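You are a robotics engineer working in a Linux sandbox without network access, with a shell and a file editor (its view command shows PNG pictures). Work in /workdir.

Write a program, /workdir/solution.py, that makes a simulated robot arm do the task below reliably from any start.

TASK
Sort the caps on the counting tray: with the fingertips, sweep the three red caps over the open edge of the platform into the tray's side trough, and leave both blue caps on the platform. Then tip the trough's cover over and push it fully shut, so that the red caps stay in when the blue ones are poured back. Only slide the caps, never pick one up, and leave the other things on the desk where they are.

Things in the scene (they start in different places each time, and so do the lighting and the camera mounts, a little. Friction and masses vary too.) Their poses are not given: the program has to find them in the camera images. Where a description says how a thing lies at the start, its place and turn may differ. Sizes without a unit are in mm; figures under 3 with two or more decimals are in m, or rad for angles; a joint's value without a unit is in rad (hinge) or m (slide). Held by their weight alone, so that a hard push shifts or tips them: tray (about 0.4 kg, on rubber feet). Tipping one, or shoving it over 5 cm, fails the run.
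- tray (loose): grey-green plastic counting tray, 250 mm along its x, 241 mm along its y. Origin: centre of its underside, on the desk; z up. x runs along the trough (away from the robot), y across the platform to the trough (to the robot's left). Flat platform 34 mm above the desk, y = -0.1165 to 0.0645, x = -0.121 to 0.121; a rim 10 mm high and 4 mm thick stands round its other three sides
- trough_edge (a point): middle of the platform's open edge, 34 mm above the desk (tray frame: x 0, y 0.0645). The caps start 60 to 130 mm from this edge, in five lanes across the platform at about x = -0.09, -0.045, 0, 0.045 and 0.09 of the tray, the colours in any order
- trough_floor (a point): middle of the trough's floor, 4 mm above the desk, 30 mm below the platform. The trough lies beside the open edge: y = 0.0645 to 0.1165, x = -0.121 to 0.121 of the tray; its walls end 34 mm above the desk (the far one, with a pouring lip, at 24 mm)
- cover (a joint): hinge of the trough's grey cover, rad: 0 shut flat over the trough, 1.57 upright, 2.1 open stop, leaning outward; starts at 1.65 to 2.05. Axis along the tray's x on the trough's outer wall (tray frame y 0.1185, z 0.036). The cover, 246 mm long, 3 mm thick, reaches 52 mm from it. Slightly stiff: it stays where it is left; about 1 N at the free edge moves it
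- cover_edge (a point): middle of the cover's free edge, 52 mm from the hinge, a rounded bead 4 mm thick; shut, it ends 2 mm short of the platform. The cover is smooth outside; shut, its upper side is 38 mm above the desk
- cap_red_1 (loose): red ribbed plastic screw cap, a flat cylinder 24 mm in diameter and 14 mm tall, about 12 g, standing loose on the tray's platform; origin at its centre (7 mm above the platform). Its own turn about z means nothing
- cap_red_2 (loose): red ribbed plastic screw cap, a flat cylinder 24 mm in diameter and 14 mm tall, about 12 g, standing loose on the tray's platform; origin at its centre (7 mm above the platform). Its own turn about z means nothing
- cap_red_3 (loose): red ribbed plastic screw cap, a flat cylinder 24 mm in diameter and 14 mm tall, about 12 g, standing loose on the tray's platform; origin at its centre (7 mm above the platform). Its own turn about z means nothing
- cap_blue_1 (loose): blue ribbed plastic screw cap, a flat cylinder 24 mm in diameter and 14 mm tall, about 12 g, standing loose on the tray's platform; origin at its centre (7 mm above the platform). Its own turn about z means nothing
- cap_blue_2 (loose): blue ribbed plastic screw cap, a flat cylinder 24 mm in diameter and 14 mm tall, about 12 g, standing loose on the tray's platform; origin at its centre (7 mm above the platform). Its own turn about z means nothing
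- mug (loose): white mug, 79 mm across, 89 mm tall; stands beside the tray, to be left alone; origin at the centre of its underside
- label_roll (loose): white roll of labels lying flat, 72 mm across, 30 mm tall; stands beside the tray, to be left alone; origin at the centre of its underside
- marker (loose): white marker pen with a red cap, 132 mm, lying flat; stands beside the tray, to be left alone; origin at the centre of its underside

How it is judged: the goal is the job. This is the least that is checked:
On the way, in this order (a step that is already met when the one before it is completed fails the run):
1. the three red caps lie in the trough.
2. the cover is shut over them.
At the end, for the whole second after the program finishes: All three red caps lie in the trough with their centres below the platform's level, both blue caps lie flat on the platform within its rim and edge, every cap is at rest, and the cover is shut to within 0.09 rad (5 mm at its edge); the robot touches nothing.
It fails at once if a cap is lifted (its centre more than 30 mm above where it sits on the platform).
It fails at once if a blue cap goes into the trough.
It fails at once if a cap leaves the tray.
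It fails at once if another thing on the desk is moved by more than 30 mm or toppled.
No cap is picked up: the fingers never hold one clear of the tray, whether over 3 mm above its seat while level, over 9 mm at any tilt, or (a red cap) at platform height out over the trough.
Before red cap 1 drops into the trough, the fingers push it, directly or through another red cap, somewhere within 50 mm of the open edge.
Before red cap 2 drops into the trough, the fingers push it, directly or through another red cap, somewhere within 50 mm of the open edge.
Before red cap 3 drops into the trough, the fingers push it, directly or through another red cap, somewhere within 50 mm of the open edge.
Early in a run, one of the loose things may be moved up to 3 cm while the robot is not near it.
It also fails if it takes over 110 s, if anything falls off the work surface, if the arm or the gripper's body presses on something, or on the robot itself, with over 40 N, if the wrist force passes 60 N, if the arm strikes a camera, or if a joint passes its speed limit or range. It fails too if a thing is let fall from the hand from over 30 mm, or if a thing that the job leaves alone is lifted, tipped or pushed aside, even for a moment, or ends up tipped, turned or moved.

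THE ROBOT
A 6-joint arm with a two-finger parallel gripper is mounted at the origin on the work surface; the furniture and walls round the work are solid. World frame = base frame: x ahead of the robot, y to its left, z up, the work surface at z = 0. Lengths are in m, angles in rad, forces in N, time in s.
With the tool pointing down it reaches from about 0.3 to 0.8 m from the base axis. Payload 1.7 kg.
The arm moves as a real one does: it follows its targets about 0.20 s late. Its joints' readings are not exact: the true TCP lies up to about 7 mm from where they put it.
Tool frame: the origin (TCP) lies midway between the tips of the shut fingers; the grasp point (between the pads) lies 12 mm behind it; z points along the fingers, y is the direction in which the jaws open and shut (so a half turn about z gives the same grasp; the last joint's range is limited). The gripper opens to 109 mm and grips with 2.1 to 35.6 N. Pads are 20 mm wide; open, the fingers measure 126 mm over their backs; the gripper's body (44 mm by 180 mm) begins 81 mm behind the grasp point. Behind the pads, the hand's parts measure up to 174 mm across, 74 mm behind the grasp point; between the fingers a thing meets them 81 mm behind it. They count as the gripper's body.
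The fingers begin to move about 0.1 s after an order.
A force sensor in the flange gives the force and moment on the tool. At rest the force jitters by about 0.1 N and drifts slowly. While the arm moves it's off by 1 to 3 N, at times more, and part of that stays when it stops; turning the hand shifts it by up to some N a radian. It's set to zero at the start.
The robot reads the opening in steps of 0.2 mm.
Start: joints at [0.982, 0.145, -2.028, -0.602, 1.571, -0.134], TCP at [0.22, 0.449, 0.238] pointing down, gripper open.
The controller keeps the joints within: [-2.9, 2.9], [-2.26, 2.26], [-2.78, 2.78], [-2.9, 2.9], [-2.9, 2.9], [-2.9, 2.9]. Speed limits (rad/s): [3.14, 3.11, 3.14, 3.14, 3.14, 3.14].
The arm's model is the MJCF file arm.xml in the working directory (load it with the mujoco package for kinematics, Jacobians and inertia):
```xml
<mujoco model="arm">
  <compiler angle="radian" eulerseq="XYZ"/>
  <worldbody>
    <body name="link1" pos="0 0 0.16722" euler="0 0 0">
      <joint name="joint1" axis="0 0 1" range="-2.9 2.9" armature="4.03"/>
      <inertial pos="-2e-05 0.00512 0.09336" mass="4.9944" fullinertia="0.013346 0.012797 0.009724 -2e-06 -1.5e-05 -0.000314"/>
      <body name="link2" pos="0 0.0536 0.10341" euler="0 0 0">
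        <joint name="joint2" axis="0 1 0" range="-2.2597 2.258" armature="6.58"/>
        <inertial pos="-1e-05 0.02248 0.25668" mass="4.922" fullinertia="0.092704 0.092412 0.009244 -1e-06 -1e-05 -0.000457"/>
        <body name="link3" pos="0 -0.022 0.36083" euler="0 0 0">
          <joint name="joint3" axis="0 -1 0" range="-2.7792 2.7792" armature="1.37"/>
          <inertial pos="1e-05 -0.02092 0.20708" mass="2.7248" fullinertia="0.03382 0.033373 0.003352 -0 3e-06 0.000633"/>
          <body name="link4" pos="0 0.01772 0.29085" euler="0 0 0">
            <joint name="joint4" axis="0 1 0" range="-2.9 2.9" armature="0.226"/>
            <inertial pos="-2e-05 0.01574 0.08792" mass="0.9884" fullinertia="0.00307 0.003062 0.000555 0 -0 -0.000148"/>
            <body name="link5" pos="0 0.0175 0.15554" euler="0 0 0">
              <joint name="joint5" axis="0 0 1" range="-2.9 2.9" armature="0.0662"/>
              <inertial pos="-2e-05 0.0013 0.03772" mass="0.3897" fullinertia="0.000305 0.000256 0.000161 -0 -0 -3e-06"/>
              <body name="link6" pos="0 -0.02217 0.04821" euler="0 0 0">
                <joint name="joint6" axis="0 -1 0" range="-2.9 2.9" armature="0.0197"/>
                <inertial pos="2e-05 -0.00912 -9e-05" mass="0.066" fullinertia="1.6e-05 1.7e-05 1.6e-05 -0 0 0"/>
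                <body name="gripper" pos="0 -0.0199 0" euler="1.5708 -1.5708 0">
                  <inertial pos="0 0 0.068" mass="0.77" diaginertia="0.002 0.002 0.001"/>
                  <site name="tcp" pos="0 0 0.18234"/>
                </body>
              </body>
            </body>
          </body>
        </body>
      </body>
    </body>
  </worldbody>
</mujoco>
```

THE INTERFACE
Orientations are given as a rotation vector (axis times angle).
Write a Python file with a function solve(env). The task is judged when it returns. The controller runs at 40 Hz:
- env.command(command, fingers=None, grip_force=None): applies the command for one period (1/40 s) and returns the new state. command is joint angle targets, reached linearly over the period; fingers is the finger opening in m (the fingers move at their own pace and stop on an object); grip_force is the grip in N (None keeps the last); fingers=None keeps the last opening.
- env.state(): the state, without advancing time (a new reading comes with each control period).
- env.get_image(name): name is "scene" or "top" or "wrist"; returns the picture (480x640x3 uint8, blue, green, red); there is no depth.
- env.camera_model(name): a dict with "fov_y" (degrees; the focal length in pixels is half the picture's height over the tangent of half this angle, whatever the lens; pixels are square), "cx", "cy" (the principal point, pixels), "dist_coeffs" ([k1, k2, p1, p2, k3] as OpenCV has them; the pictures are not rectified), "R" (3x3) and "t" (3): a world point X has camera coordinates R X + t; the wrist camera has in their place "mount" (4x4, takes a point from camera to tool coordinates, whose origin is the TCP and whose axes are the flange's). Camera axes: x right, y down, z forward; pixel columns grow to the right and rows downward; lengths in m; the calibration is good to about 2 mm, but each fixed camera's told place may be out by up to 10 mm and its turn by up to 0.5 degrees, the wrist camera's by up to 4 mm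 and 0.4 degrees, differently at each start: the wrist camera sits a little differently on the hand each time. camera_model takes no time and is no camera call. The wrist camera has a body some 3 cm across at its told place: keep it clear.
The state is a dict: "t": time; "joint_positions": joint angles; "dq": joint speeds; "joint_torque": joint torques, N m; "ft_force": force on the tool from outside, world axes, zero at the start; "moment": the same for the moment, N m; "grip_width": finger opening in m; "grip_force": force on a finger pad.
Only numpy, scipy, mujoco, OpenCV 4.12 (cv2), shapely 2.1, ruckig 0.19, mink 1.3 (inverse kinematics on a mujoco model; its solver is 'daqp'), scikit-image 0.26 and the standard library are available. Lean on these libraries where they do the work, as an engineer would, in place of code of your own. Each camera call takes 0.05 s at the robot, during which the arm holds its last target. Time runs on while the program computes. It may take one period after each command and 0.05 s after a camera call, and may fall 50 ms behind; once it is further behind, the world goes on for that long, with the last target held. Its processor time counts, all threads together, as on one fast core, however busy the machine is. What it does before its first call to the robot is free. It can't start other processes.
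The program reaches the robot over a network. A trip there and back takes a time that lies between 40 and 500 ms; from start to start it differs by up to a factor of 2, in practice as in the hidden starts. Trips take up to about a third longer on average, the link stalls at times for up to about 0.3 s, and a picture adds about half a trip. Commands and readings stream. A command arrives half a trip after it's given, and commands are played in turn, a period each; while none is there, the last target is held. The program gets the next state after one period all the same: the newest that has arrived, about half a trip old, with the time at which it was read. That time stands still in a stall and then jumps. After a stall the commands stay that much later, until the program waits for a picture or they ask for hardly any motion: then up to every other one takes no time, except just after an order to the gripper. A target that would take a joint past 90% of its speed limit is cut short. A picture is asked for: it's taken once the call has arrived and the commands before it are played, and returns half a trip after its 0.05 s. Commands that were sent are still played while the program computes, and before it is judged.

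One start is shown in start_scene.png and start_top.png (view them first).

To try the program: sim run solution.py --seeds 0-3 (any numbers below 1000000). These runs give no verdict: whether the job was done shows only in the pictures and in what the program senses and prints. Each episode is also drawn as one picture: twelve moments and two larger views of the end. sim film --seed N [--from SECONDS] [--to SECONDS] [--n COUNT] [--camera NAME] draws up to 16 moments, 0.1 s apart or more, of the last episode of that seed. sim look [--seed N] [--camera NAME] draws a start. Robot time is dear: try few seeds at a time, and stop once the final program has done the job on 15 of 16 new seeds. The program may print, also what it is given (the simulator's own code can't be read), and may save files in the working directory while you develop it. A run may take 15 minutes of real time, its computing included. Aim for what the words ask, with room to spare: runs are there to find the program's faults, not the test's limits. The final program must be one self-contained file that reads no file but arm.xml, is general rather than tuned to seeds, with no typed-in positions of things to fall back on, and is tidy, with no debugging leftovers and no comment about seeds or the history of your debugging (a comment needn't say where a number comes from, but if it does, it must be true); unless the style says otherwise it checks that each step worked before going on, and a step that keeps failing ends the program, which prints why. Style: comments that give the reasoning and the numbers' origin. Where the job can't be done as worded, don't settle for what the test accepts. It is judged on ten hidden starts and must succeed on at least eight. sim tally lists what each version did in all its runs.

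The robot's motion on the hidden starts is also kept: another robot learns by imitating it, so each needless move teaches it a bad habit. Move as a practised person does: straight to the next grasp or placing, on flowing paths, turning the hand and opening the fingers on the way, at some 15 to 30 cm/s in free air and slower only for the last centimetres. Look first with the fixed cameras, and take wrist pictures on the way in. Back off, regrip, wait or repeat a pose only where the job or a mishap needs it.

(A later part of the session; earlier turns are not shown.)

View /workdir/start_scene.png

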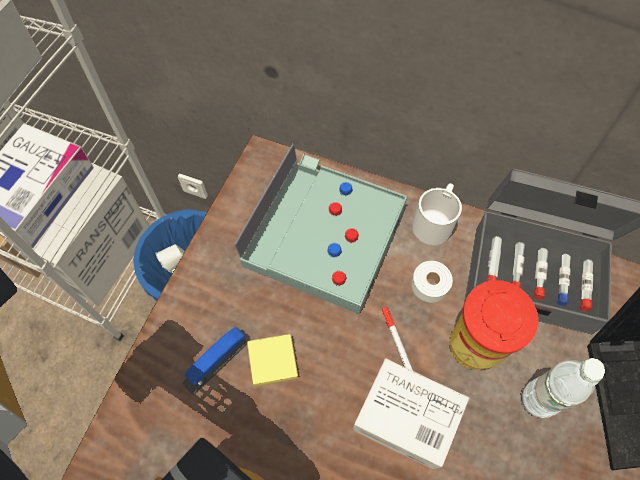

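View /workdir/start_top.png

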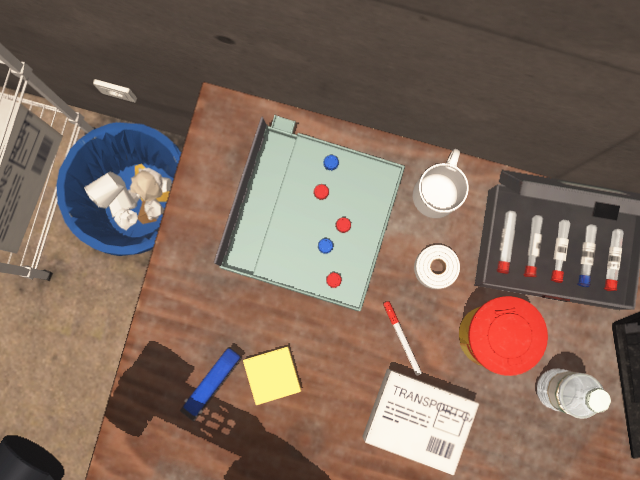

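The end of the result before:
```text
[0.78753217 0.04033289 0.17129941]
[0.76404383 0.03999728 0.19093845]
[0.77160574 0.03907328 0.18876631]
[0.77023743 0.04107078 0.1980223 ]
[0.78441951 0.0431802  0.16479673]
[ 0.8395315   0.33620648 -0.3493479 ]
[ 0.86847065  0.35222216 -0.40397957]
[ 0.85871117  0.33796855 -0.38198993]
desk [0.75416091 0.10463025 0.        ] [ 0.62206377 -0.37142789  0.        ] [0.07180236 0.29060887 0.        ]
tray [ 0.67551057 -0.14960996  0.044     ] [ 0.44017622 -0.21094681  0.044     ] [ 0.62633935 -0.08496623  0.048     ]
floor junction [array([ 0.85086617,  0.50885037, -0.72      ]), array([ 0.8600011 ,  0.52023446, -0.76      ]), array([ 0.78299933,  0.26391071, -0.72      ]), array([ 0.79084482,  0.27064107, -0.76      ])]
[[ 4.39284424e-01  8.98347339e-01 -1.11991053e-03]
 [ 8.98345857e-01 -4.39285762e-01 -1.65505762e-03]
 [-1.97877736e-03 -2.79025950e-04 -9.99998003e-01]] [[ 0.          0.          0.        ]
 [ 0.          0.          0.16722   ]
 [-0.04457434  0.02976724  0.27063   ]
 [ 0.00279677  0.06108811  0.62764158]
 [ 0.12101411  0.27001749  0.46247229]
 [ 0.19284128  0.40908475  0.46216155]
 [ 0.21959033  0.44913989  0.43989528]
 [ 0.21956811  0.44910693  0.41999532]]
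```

```bash
cd /workdir; cat > mont2.py <<'E'
import pickle,glob,cv2,numpy as np
D=[pickle.load(open(f,'rb')) for f in sorted(glob.glob('data/c*.pkl'))]
t=[cv2.resize(np.hstack([d['wrist'][280:390,195:265],d['wrist'][280:390,470:540]]),None,fx=3.4,fy=3.4,interpolation=cv2.INTER_NEAREST) for d in D]
cv2.imwrite('pics/z.png',np.vstack([np.hstack(t[:4]),np.hstack(t[4:])]))
d=D[0];m=d['wrist_m'];im=cv2.resize(d['wrist'],None,fx=3,fy=3,interpolation=cv2.INTER_CUBIC)
f=240/np.tan(np.radians(m['fov_y']/2));K=np.array([[f,0,m['cx']],[0,f,m['cy']],[0,0,1]]);T=np.linalg.inv(m['mount'])
for s in(-1,1):
  P=np.array([[x,s*.0544,z] for x,z in[(.01,0),(-.01,0),(-.01,-.024),(.01,-.024)]])
  p=cv2.projectPoints(P,cv2.Rodrigues(T[:3,:3])[0],T[:3,3],K,m['dist_coeffs'])[0][:,0];print(p)
  cv2.polylines(im,[np.int32(p*3+1)],True,(0,255,0))
cv2.imwrite('pics/z2.png',im[700:])
E
python3 mont2.py
```

View /workdir/pics/z.png

View /workdir/pics/z2.png

```text
[[242.26976322 288.55772164]
 [244.8743049  330.27443684]
 [232.96194353 359.57874797]
 [229.45903039 312.72006219]]
[[493.03493658 288.64422532]
 [487.79031931 330.1349414 ]
 [510.835209   359.13969377]
 [517.8187086  312.59580673]]
```

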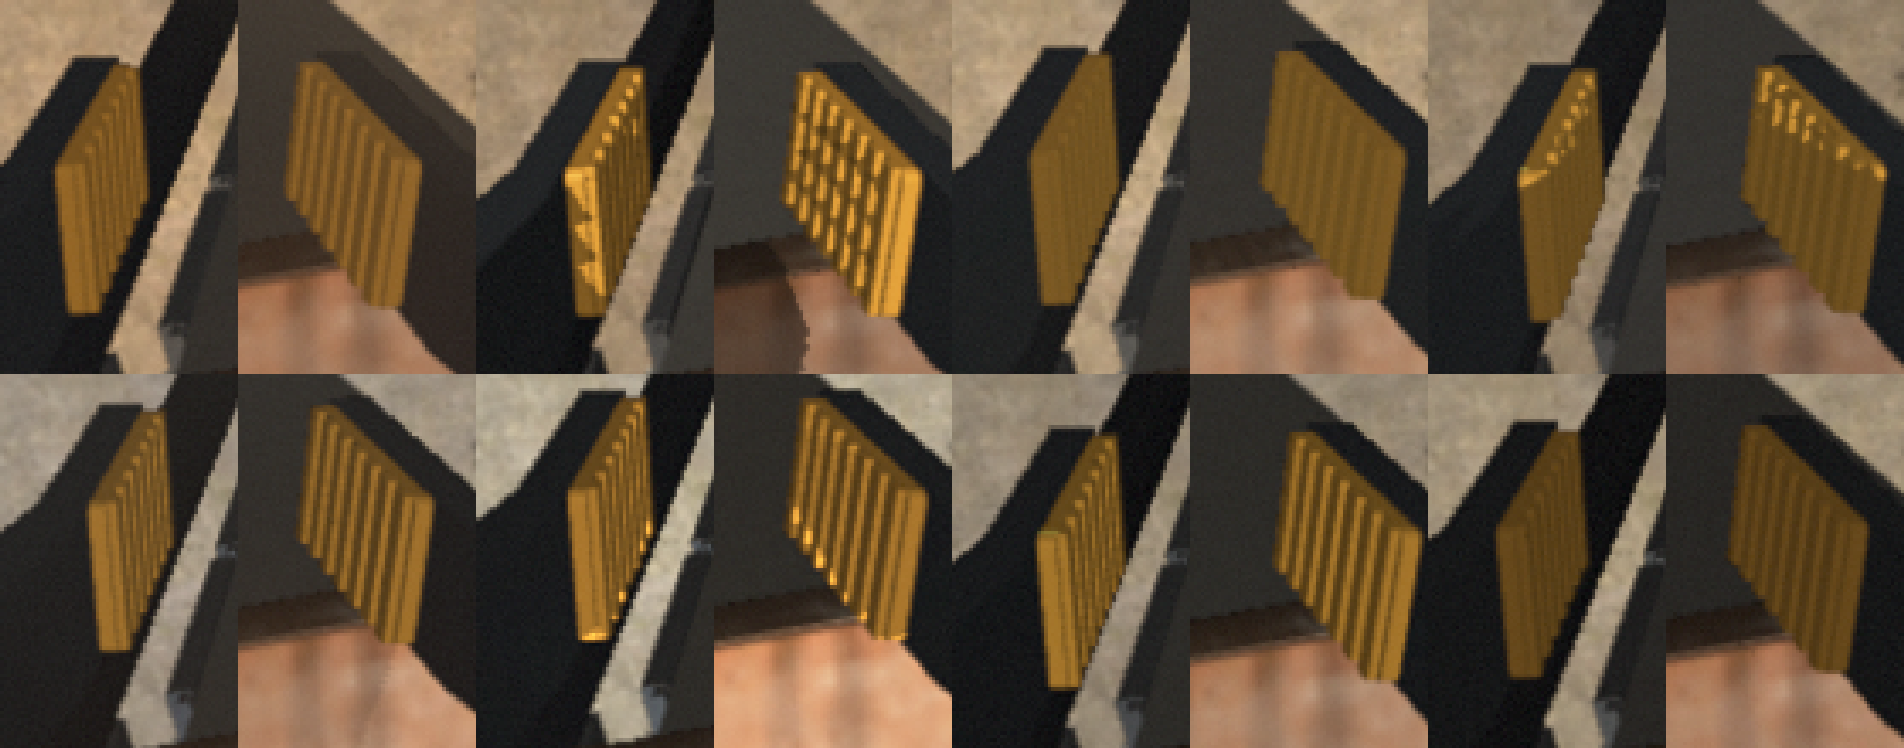

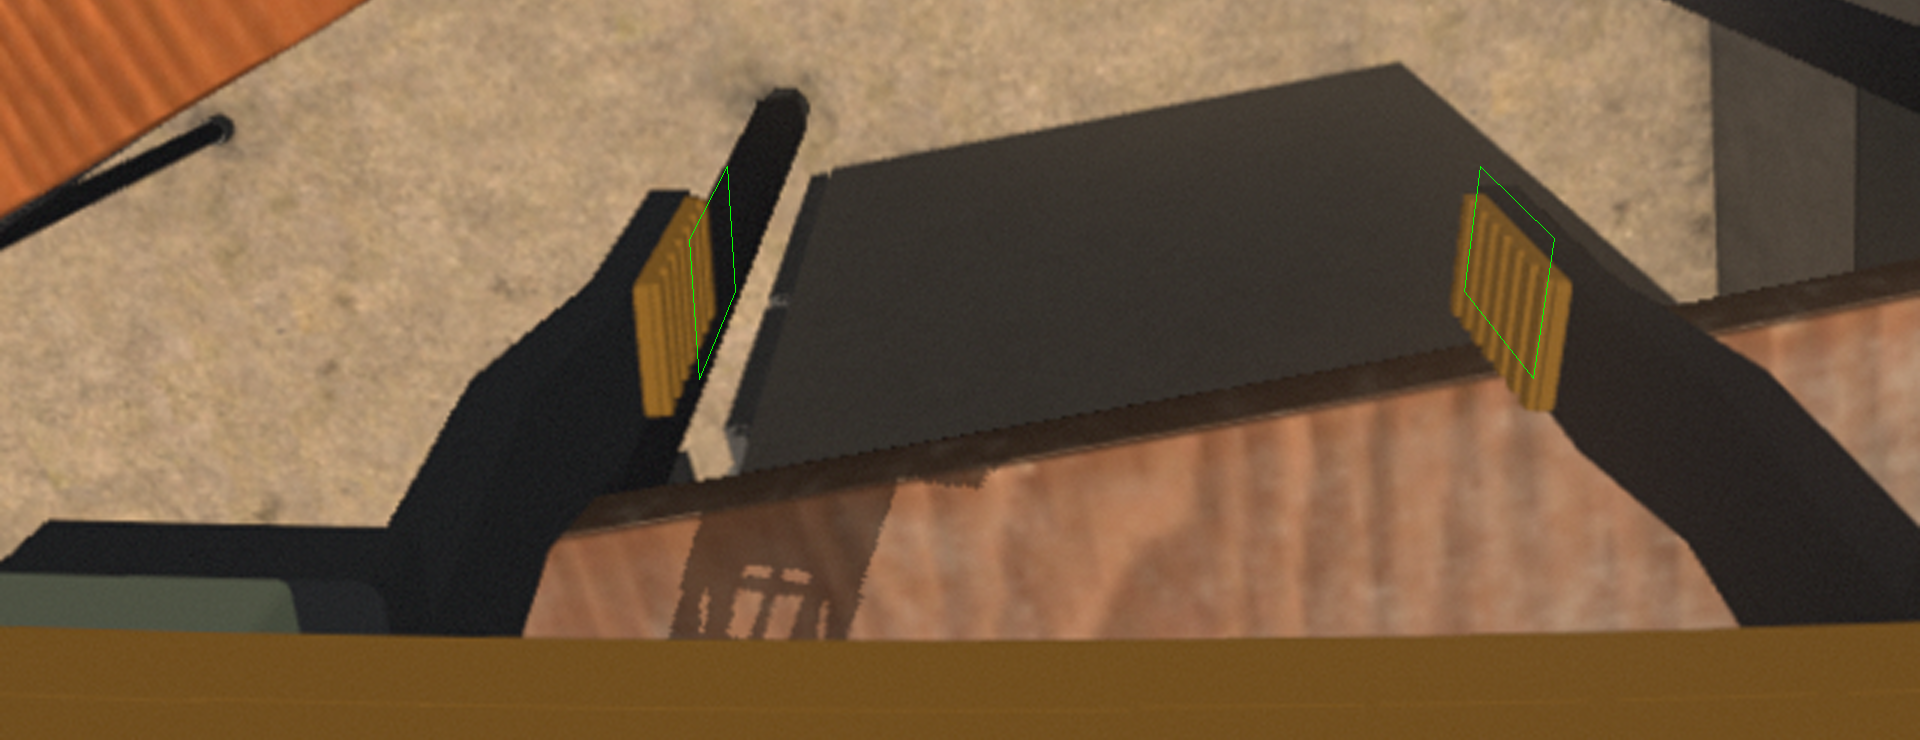

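```bash
cd /workdir; cat > core.py <<'E'
import cv2, mink, mujoco
import numpy as np
from scipy.ndimage import uniform_filter1d
from scipy.spatial.transform import Rotation
DT=1/40; ACCEL=0.8; LEAN=np.radians(15)
def hand_rotation(yaw, lean):
    return Rotation.from_euler("ZY", [yaw, -lean]).as_matrix() @ np.diag([1., -1., -1.])
def timed_path(start, legs):
    weight = np.array([1, 1, 1, 0.15, 0.15])
    length = lambda v: np.linalg.norm(v * weight, axis=-1)
    corners = [start] + [leg[0] for leg in legs]
    points, limits = [start], [0.0]
    for i, (corner, speed, rounding) in enumerate(legs):
        after = corners[min(i + 2, len(legs))]
        back, on = corners[i] - corner, after - corner
        cut = min(rounding, length(back) / 2, length(on) / 2)
        a = corner + back * cut / max(length(back), 1e-9)
        b = corner + on * cut / max(length(on), 1e-9)
        n = int(np.ceil(length(a - points[-1]) / 0.0005 - 1e-6))
        points += list(np.linspace(points[-1], a, n + 1)[1:]); limits += [speed] * n
        if cut > 0:
            u = np.linspace(0, 1, int(cut / 0.0003) + 3)[1:, None]
            points += list((1 - u) ** 2 * a + 2 * u * (1 - u) * corner + u ** 2 * b)
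            limits += list(speed + (legs[i + 1][1] - speed) * u[:, 0])
    points, v = np.array(points), np.array(limits)
    steps = np.diff(points, axis=0); ds = length(steps)
    bend = length(np.diff(steps / ds[:, None], axis=0)) / ds[1:]
    v[1:-1] = np.minimum(v[1:-1], np.sqrt(ACCEL / (bend + 1e-9))); v[-1] = 0
    for i in range(len(ds)): v[i + 1] = min(v[i + 1], np.sqrt(v[i] ** 2 + 2 * ACCEL * ds[i]))
    for i in reversed(range(len(ds))): v[i] = min(v[i], np.sqrt(v[i + 1] ** 2 + 2 * ACCEL * ds[i]))
    t = np.r_[0, np.cumsum(2 * ds / (v[:-1] + v[1:]))]
    ticks = np.arange(-1, t[-1] / DT + 3) * DT
    poses = np.column_stack([np.interp(ticks, t, c) for c in points.T])
    return uniform_filter1d(poses, 5, axis=0, mode="nearest")
class Arm:
    def __init__(s, env):
        s.env=env; s.model=mujoco.MjModel.from_xml_path('arm.xml'); s.data=mujoco.MjData(s.model)
        s.config=mink.Configuration(s.model); s.task=mink.FrameTask('tcp','site',1.0,0.3,lm_damping=0)
        s.state=env.state(); s.config.update(s.state['joint_positions'])
        T=s.fk(s.state['joint_positions']); s.pose=np.r_[T[:3,3],np.arctan2(T[1,0],T[0,0]),0]; s.log=[]
    def fk(s,q):
        s.data.qpos[:]=q; mujoco.mj_kinematics(s.model,s.data); T=np.eye(4); T[:3,:3]=s.data.site_xmat.reshape(3,3); T[:3,3]=s.data.site_xpos[0]; return T
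    def step(s,pose):
        s.task.set_target(mink.SE3.from_rotation_and_translation(mink.SO3.from_matrix(hand_rotation(*pose[3:])),pose[:3]))
        for _ in range(2): s.config.integrate_inplace(mink.solve_ik(s.config,[s.task],DT,'daqp',damping=1e-8),DT)
        s.state=s.env.command(s.config.q,fingers=0.0,grip_force=20); s.pose=pose
        s.log.append(np.r_[s.state['t'],pose[:3],s.fk(s.state['joint_positions'])[:3,3],s.state['ft_force'],s.state['grip_width']])
    def move(s,legs):
        for p in timed_path(s.pose,legs): s.step(p)
    def hold(s,t):
        for _ in range(round(t/DT)): s.step(s.pose)
def intr(m):
    f=240/np.tan(np.radians(m['fov_y']/2));return np.array([[f,0,m['cx']],[0,f,m['cy']],[0,0,1]])
def onz(m,p,z):
    u=cv2.undistortPoints(np.array(p,float).reshape(-1,1,2),intr(m),m['dist_coeffs'])[:,0]
    d=np.c_[u,np.ones(len(u))]@m['R'];o=-m['R'].T@m['t'];return o+d*((z-o[2])/d[:,2:])
def green(im):
    b,g,r=cv2.split(cv2.blur(im,(3,3)).astype(float))
    return ((g>r*1.025+1)&(g>b*0.97)).astype(np.uint8)
def coarse(im,m):
    k=cv2.morphologyEx(green(im),cv2.MORPH_OPEN,np.ones((3,3)))
    c=max(cv2.findContours(k,0,1)[0],key=cv2.contourArea)
    k[:]=0;cv2.drawContours(k,[c],0,1,-1);k=cv2.morphologyEx(k,cv2.MORPH_OPEN,cv2.getStructuringElement(2,(31,31)))
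    c=max(cv2.findContours(k,0,1)[0],key=cv2.contourArea)
    (x,y),sz,a=cv2.minAreaRect(np.float32(onz(m,c,.04)[:,:2]))
    return x,y,(np.radians(a)+np.pi/4)%(np.pi/2)-np.pi/4,sz
E
cat > t1.py <<'E'
import pickle,glob;from core import *
for f in sorted(glob.glob('data/c*.pkl')):
    d=pickle.load(open(f,'rb'));print(coarse(d['top'],d['top_m']))
E
python3 t1.py
cat core.py > e1.py; cat >> e1.py <<'E'
import pickle,time
def solve(env):
    a=Arm(env);d={'shots':[]}
    d['wrist']=env.get_image('wrist');d['wrist_m']=env.camera_model('wrist')
    d['top']=env.get_image('top');d['top_m']=env.camera_model('top')
    x,y,yaw,_=coarse(d['top'],d['top_m']);d['coarse']=x,y,yaw
    P=lambda u,v,z:np.array([x+u*np.cos(yaw)-v*np.sin(yaw),y+u*np.sin(yaw)+v*np.cos(yaw),z,yaw,LEAN])
    for p in [P(-.04,.05,.17),P(-.045,.055,.06)]:
        a.move([(p,.28,0)]);a.hold(.8)
        d['shots'].append((env.get_image('wrist'),a.fk(env.state()['joint_positions'])))
    d['scene']=env.get_image('scene')
    d['log']=np.array(a.log)
    pickle.dump(d,open('data/e%d.pkl'%time.time_ns(),'wb'))
E
sim run e1.py --seeds 10-13
```

```text
(0.5281162858009338, -0.06644386053085327, np.float64(0.2648086266728844), (0.25226542353630066, 0.2370137721300125))
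(0.5254501104354858, -0.0777442455291748, np.float64(-0.2529662150955745), (0.2384333312511444, 0.2531045079231262))
(0.5238471627235413, -0.016532883048057556, np.float64(0.016035955066911245), (0.2532845437526703, 0.2365848869085312))
(0.5452277660369873, -0.01837131381034851, np.float64(-0.2976512618679594), (0.23944120109081268, 0.2551368474960327))
(0.527681827545166, -0.0017108321189880371, np.float64(-0.2565606836188543), (0.23583489656448364, 0.2525480389595032))
(0.5523631572723389, -0.025023728609085083, np.float64(-0.1342641984627262), (0.2347947657108307, 0.2492092102766037))
(0.5368363261222839, -0.06969493627548218, np.float64(-0.07503469687103692), (0.23809553682804108, 0.25315412878990173))
(0.5251083374023438, -0.04707023501396179, np.float64(0.013625799481876033), (0.2549675405025482, 0.2381138950586319))
seed 10: ran (8.84 s)
  peaks (forces smoothed over 0.04 s; joint_speed as a share of its limit): {'wrist_N': 0.73, 'joint_speed': 0.38}
seed 11: ran (8.53 s)
  peaks (forces smoothed over 0.04 s; joint_speed as a share of its limit): {'wrist_N': 0.72, 'joint_speed': 0.32}
seed 12: ran (8.49 s)
  peaks (forces smoothed over 0.04 s; joint_speed as a share of its limit): {'wrist_N': 0.75, 'joint_speed': 0.3}
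seed 13: ran (10.05 s)
  peaks (forces smoothed over 0.04 s; joint_speed as a share of its limit): {'wrist_N': 0.76, 'joint_speed': 0.27}
seed 10 drawn, picture: /workdir/pics/film_12_10.png
seed 11 drawn, picture: /workdir/pics/film_12_11.png
seed 12 drawn, picture: /workdir/pics/film_12_12.png
seed 13 drawn, picture: /workdir/pics/film_12_13.png
4 run
```

```bash
cd /workdir; cat > t2.py <<'E'
import pickle,glob;from core import *
np.set_printoptions(precision=4,suppress=True,linewidth=160)
D=[pickle.load(open(f,'rb')) for f in sorted(glob.glob('data/e*.pkl'))]
cv2.imwrite('pics/z.png',np.vstack([np.hstack([d['shots'][0][0],d['shots'][1][0],d['scene']]) for d in D]))
L=D[0]['log'];print(np.c_[L[:,0],L[:,1:4],(L[:,4:7]-L[-1,1:4])*1000,L[:,7:]][-66::2]);print(np.diff(L[:,0]).round(3))
E
python3 t2.py
```

View /workdir/pics/z.png

View /workdir/pics/film_12_10.png

```text
[[  4.7083   0.4686  -0.0442   0.1699   6.1389  -3.4754 110.0109   1.6483   2.2852  -0.2455   0.0005]
 [  4.7583   0.4686  -0.0442   0.1693   6.1289  -3.4865 109.9969   1.5343   2.3567  -0.3336   0.0005]
 [  4.8083   0.4685  -0.0441   0.1672   6.1349  -3.4867 109.9975   1.7796   2.0841  -0.5205   0.0005]
 [  4.8417   0.4683  -0.044    0.1633   6.1388  -3.4958 110.0091   1.4367   2.1723  -0.4053   0.0005]
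 [  4.9      0.4679  -0.0438   0.1573   6.1462  -3.4958 110.0059   1.4302   2.0567  -0.1772   0.0005]
 [  4.9583   0.4675  -0.0436   0.1493   6.1423  -3.4947 109.9977   1.7712   2.1625  -0.6322   0.0005]
 [  5.       0.4669  -0.0432   0.1393   6.1425  -3.502  110.0052   1.6349   2.5116  -0.3722   0.0005]
 [  5.0333   0.4663  -0.0429   0.1274   6.1425  -3.4919 109.9944   1.3193   2.1493  -0.3119   0.0005]
 [  5.1083   0.4655  -0.0424   0.1141   6.1351  -3.5006 109.9788   1.7085   2.012   -0.3858   0.0005]
 [  5.15     0.4648  -0.042    0.101    6.1477  -3.4846 109.9183   1.1093   2.0866  -0.7796   0.0005]
 [  5.2      0.4641  -0.0417   0.0893   6.5001  -3.6048 110.0652   0.96     2.7009  -0.5049   0.0005]
 [  5.2583   0.4636  -0.0414   0.0796   7.4112  -3.8865 109.9212   1.1744   2.2423  -0.4461   0.0005]
 [  5.2917   0.4631  -0.0411   0.0719   8.2525  -4.1465 109.45     1.6093   1.7326   0.1447   0.0005]
 [  5.35     0.4628  -0.0409   0.0661   9.2479  -4.4662 106.6654   2.1297   1.8795   0.2613   0.0005]
 [  5.4      0.4626  -0.0408   0.0624   9.3763  -4.5062 101.7702   3.1529   1.8608   0.4119   0.0005]
 [  5.45     0.4625  -0.0407   0.0606   9.2484  -4.459   94.797    2.2902   1.4525  -0.4332   0.0005]
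 [  5.5      0.4625  -0.0407   0.0601   9.0346  -4.3936  85.8258   2.8228   2.4007   0.2449   0.0005]
 [  5.55     0.4625  -0.0407   0.06     8.6395  -4.2742  74.9446   1.0301   2.2881  -0.2997   0.0005]
 [  5.6083   0.4625  -0.0407   0.06     7.7203  -3.993   60.3973   1.9153   2.7552   1.5309   0.0005]
 [  5.6583   0.4625  -0.0407   0.06     6.4537  -3.5912  47.5587   2.6761   2.8979  -0.0117   0.0005]
 [  5.7083   0.4625  -0.0407   0.06     5.2117  -3.2122  35.7945   3.2095   1.8644  -0.0827   0.0005]
 [  5.7583   0.4625  -0.0407   0.06     4.1178  -2.8642  25.5224   0.946    2.0222  -1.4319   0.0005]
 [  5.7833   0.4625  -0.0407   0.06     3.6146  -2.7117  20.9953   2.2171   2.2975  -1.1826   0.0005]
 [  5.8583   0.4625  -0.0407   0.06     2.1036  -2.2259  10.0199   3.0452   2.1084  -0.8432   0.0005]
 [  5.9      0.4625  -0.0407   0.06     1.3608  -1.9941   5.7509   1.7393   3.2076  -0.486    0.0005]
 [  5.95     0.4625  -0.0407   0.06     0.7839  -1.8111   2.406    2.2259   2.3558  -0.6232   0.0005]
 [  6.0083   0.4625  -0.0407   0.06     0.6678  -1.7722   0.7431   1.6755   2.4309  -0.5576   0.0005]
 [  6.0417   0.4625  -0.0407   0.06     0.8556  -1.8329   0.6457   2.2659   2.5873   0.1614   0.0005]
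 [  6.1083   0.4625  -0.0407   0.06     1.4104  -1.9101   1.2457   1.4889   1.5141  -0.442    0.0005]
 [  6.15     0.4625  -0.0407   0.06     1.6701  -1.7824   1.6643   1.8882   1.2964  -0.0277   0.0005]
 [  6.1917   0.4625  -0.0407   0.06     1.6279  -1.515    1.8307   1.6991   1.3096  -0.3456   0.0005]
 [  6.2583   0.4625  -0.0407   0.06     1.3702  -1.0561   1.8198   1.6246   2.0997  -0.4316   0.0005]
 [  6.3083   0.4625  -0.0407   0.06     1.1467  -0.7382   1.594    1.6132   1.7382  -0.6299   0.0005]]
[0.025 0.    0.    0.    0.    0.    0.158 0.025 0.025 0.025 0.008 0.017 0.025 0.05  0.025 0.025 0.025 0.025 0.025 0.025 0.025 0.025 0.008 0.017 0.05  0.025
 0.025 0.025 0.025 0.025 0.025 0.025 0.025 0.025 0.025 0.025 0.025 0.025 0.017 0.025 0.033 0.025 0.025 0.025 0.025 0.025 0.025 0.025 0.025 0.025 0.025 0.025
 0.025 0.017 0.008 0.025 0.05  0.025 0.017 0.025 0.033 0.017 0.025 0.025 0.033 0.025 0.025 0.017 0.025 0.025 0.033 0.025 0.025 0.025 0.025 0.025 0.025 0.025
 0.025 0.017 0.033 0.025 0.025 0.017 0.017 0.042 0.017 0.017 0.042 0.025 0.025 0.025 0.017 0.017 0.042 0.025 0.025 0.008 0.025 0.042 0.025 0.025 0.025 0.025
 0.025 0.025 0.017 0.025 0.025 0.025 0.025 0.025 0.025 0.033 0.025 0.025 0.017 0.025 0.025 0.033 0.025 0.025 0.017 0.025 0.033 0.025 0.025 0.025 0.025 0.025
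 0.025 0.542 0.025 0.025 0.025 0.025 0.008 0.025 0.042 0.017 0.033 0.025 0.025 0.017 0.025 0.008 0.025 0.05  0.025 0.017 0.025 0.025 0.033 0.025 0.008 0.025
 0.042 0.017 0.025 0.025 0.033 0.017 0.025 0.025 0.025 0.025 0.025 0.033 0.025 0.025 0.025 0.025 0.017 0.033 0.025 0.    0.025 0.05  0.025 0.017 0.025 0.025
 0.033 0.025 0.025 0.008 0.025 0.042 0.017 0.025 0.033 0.008 0.017 0.05  0.025 0.025 0.025]
```

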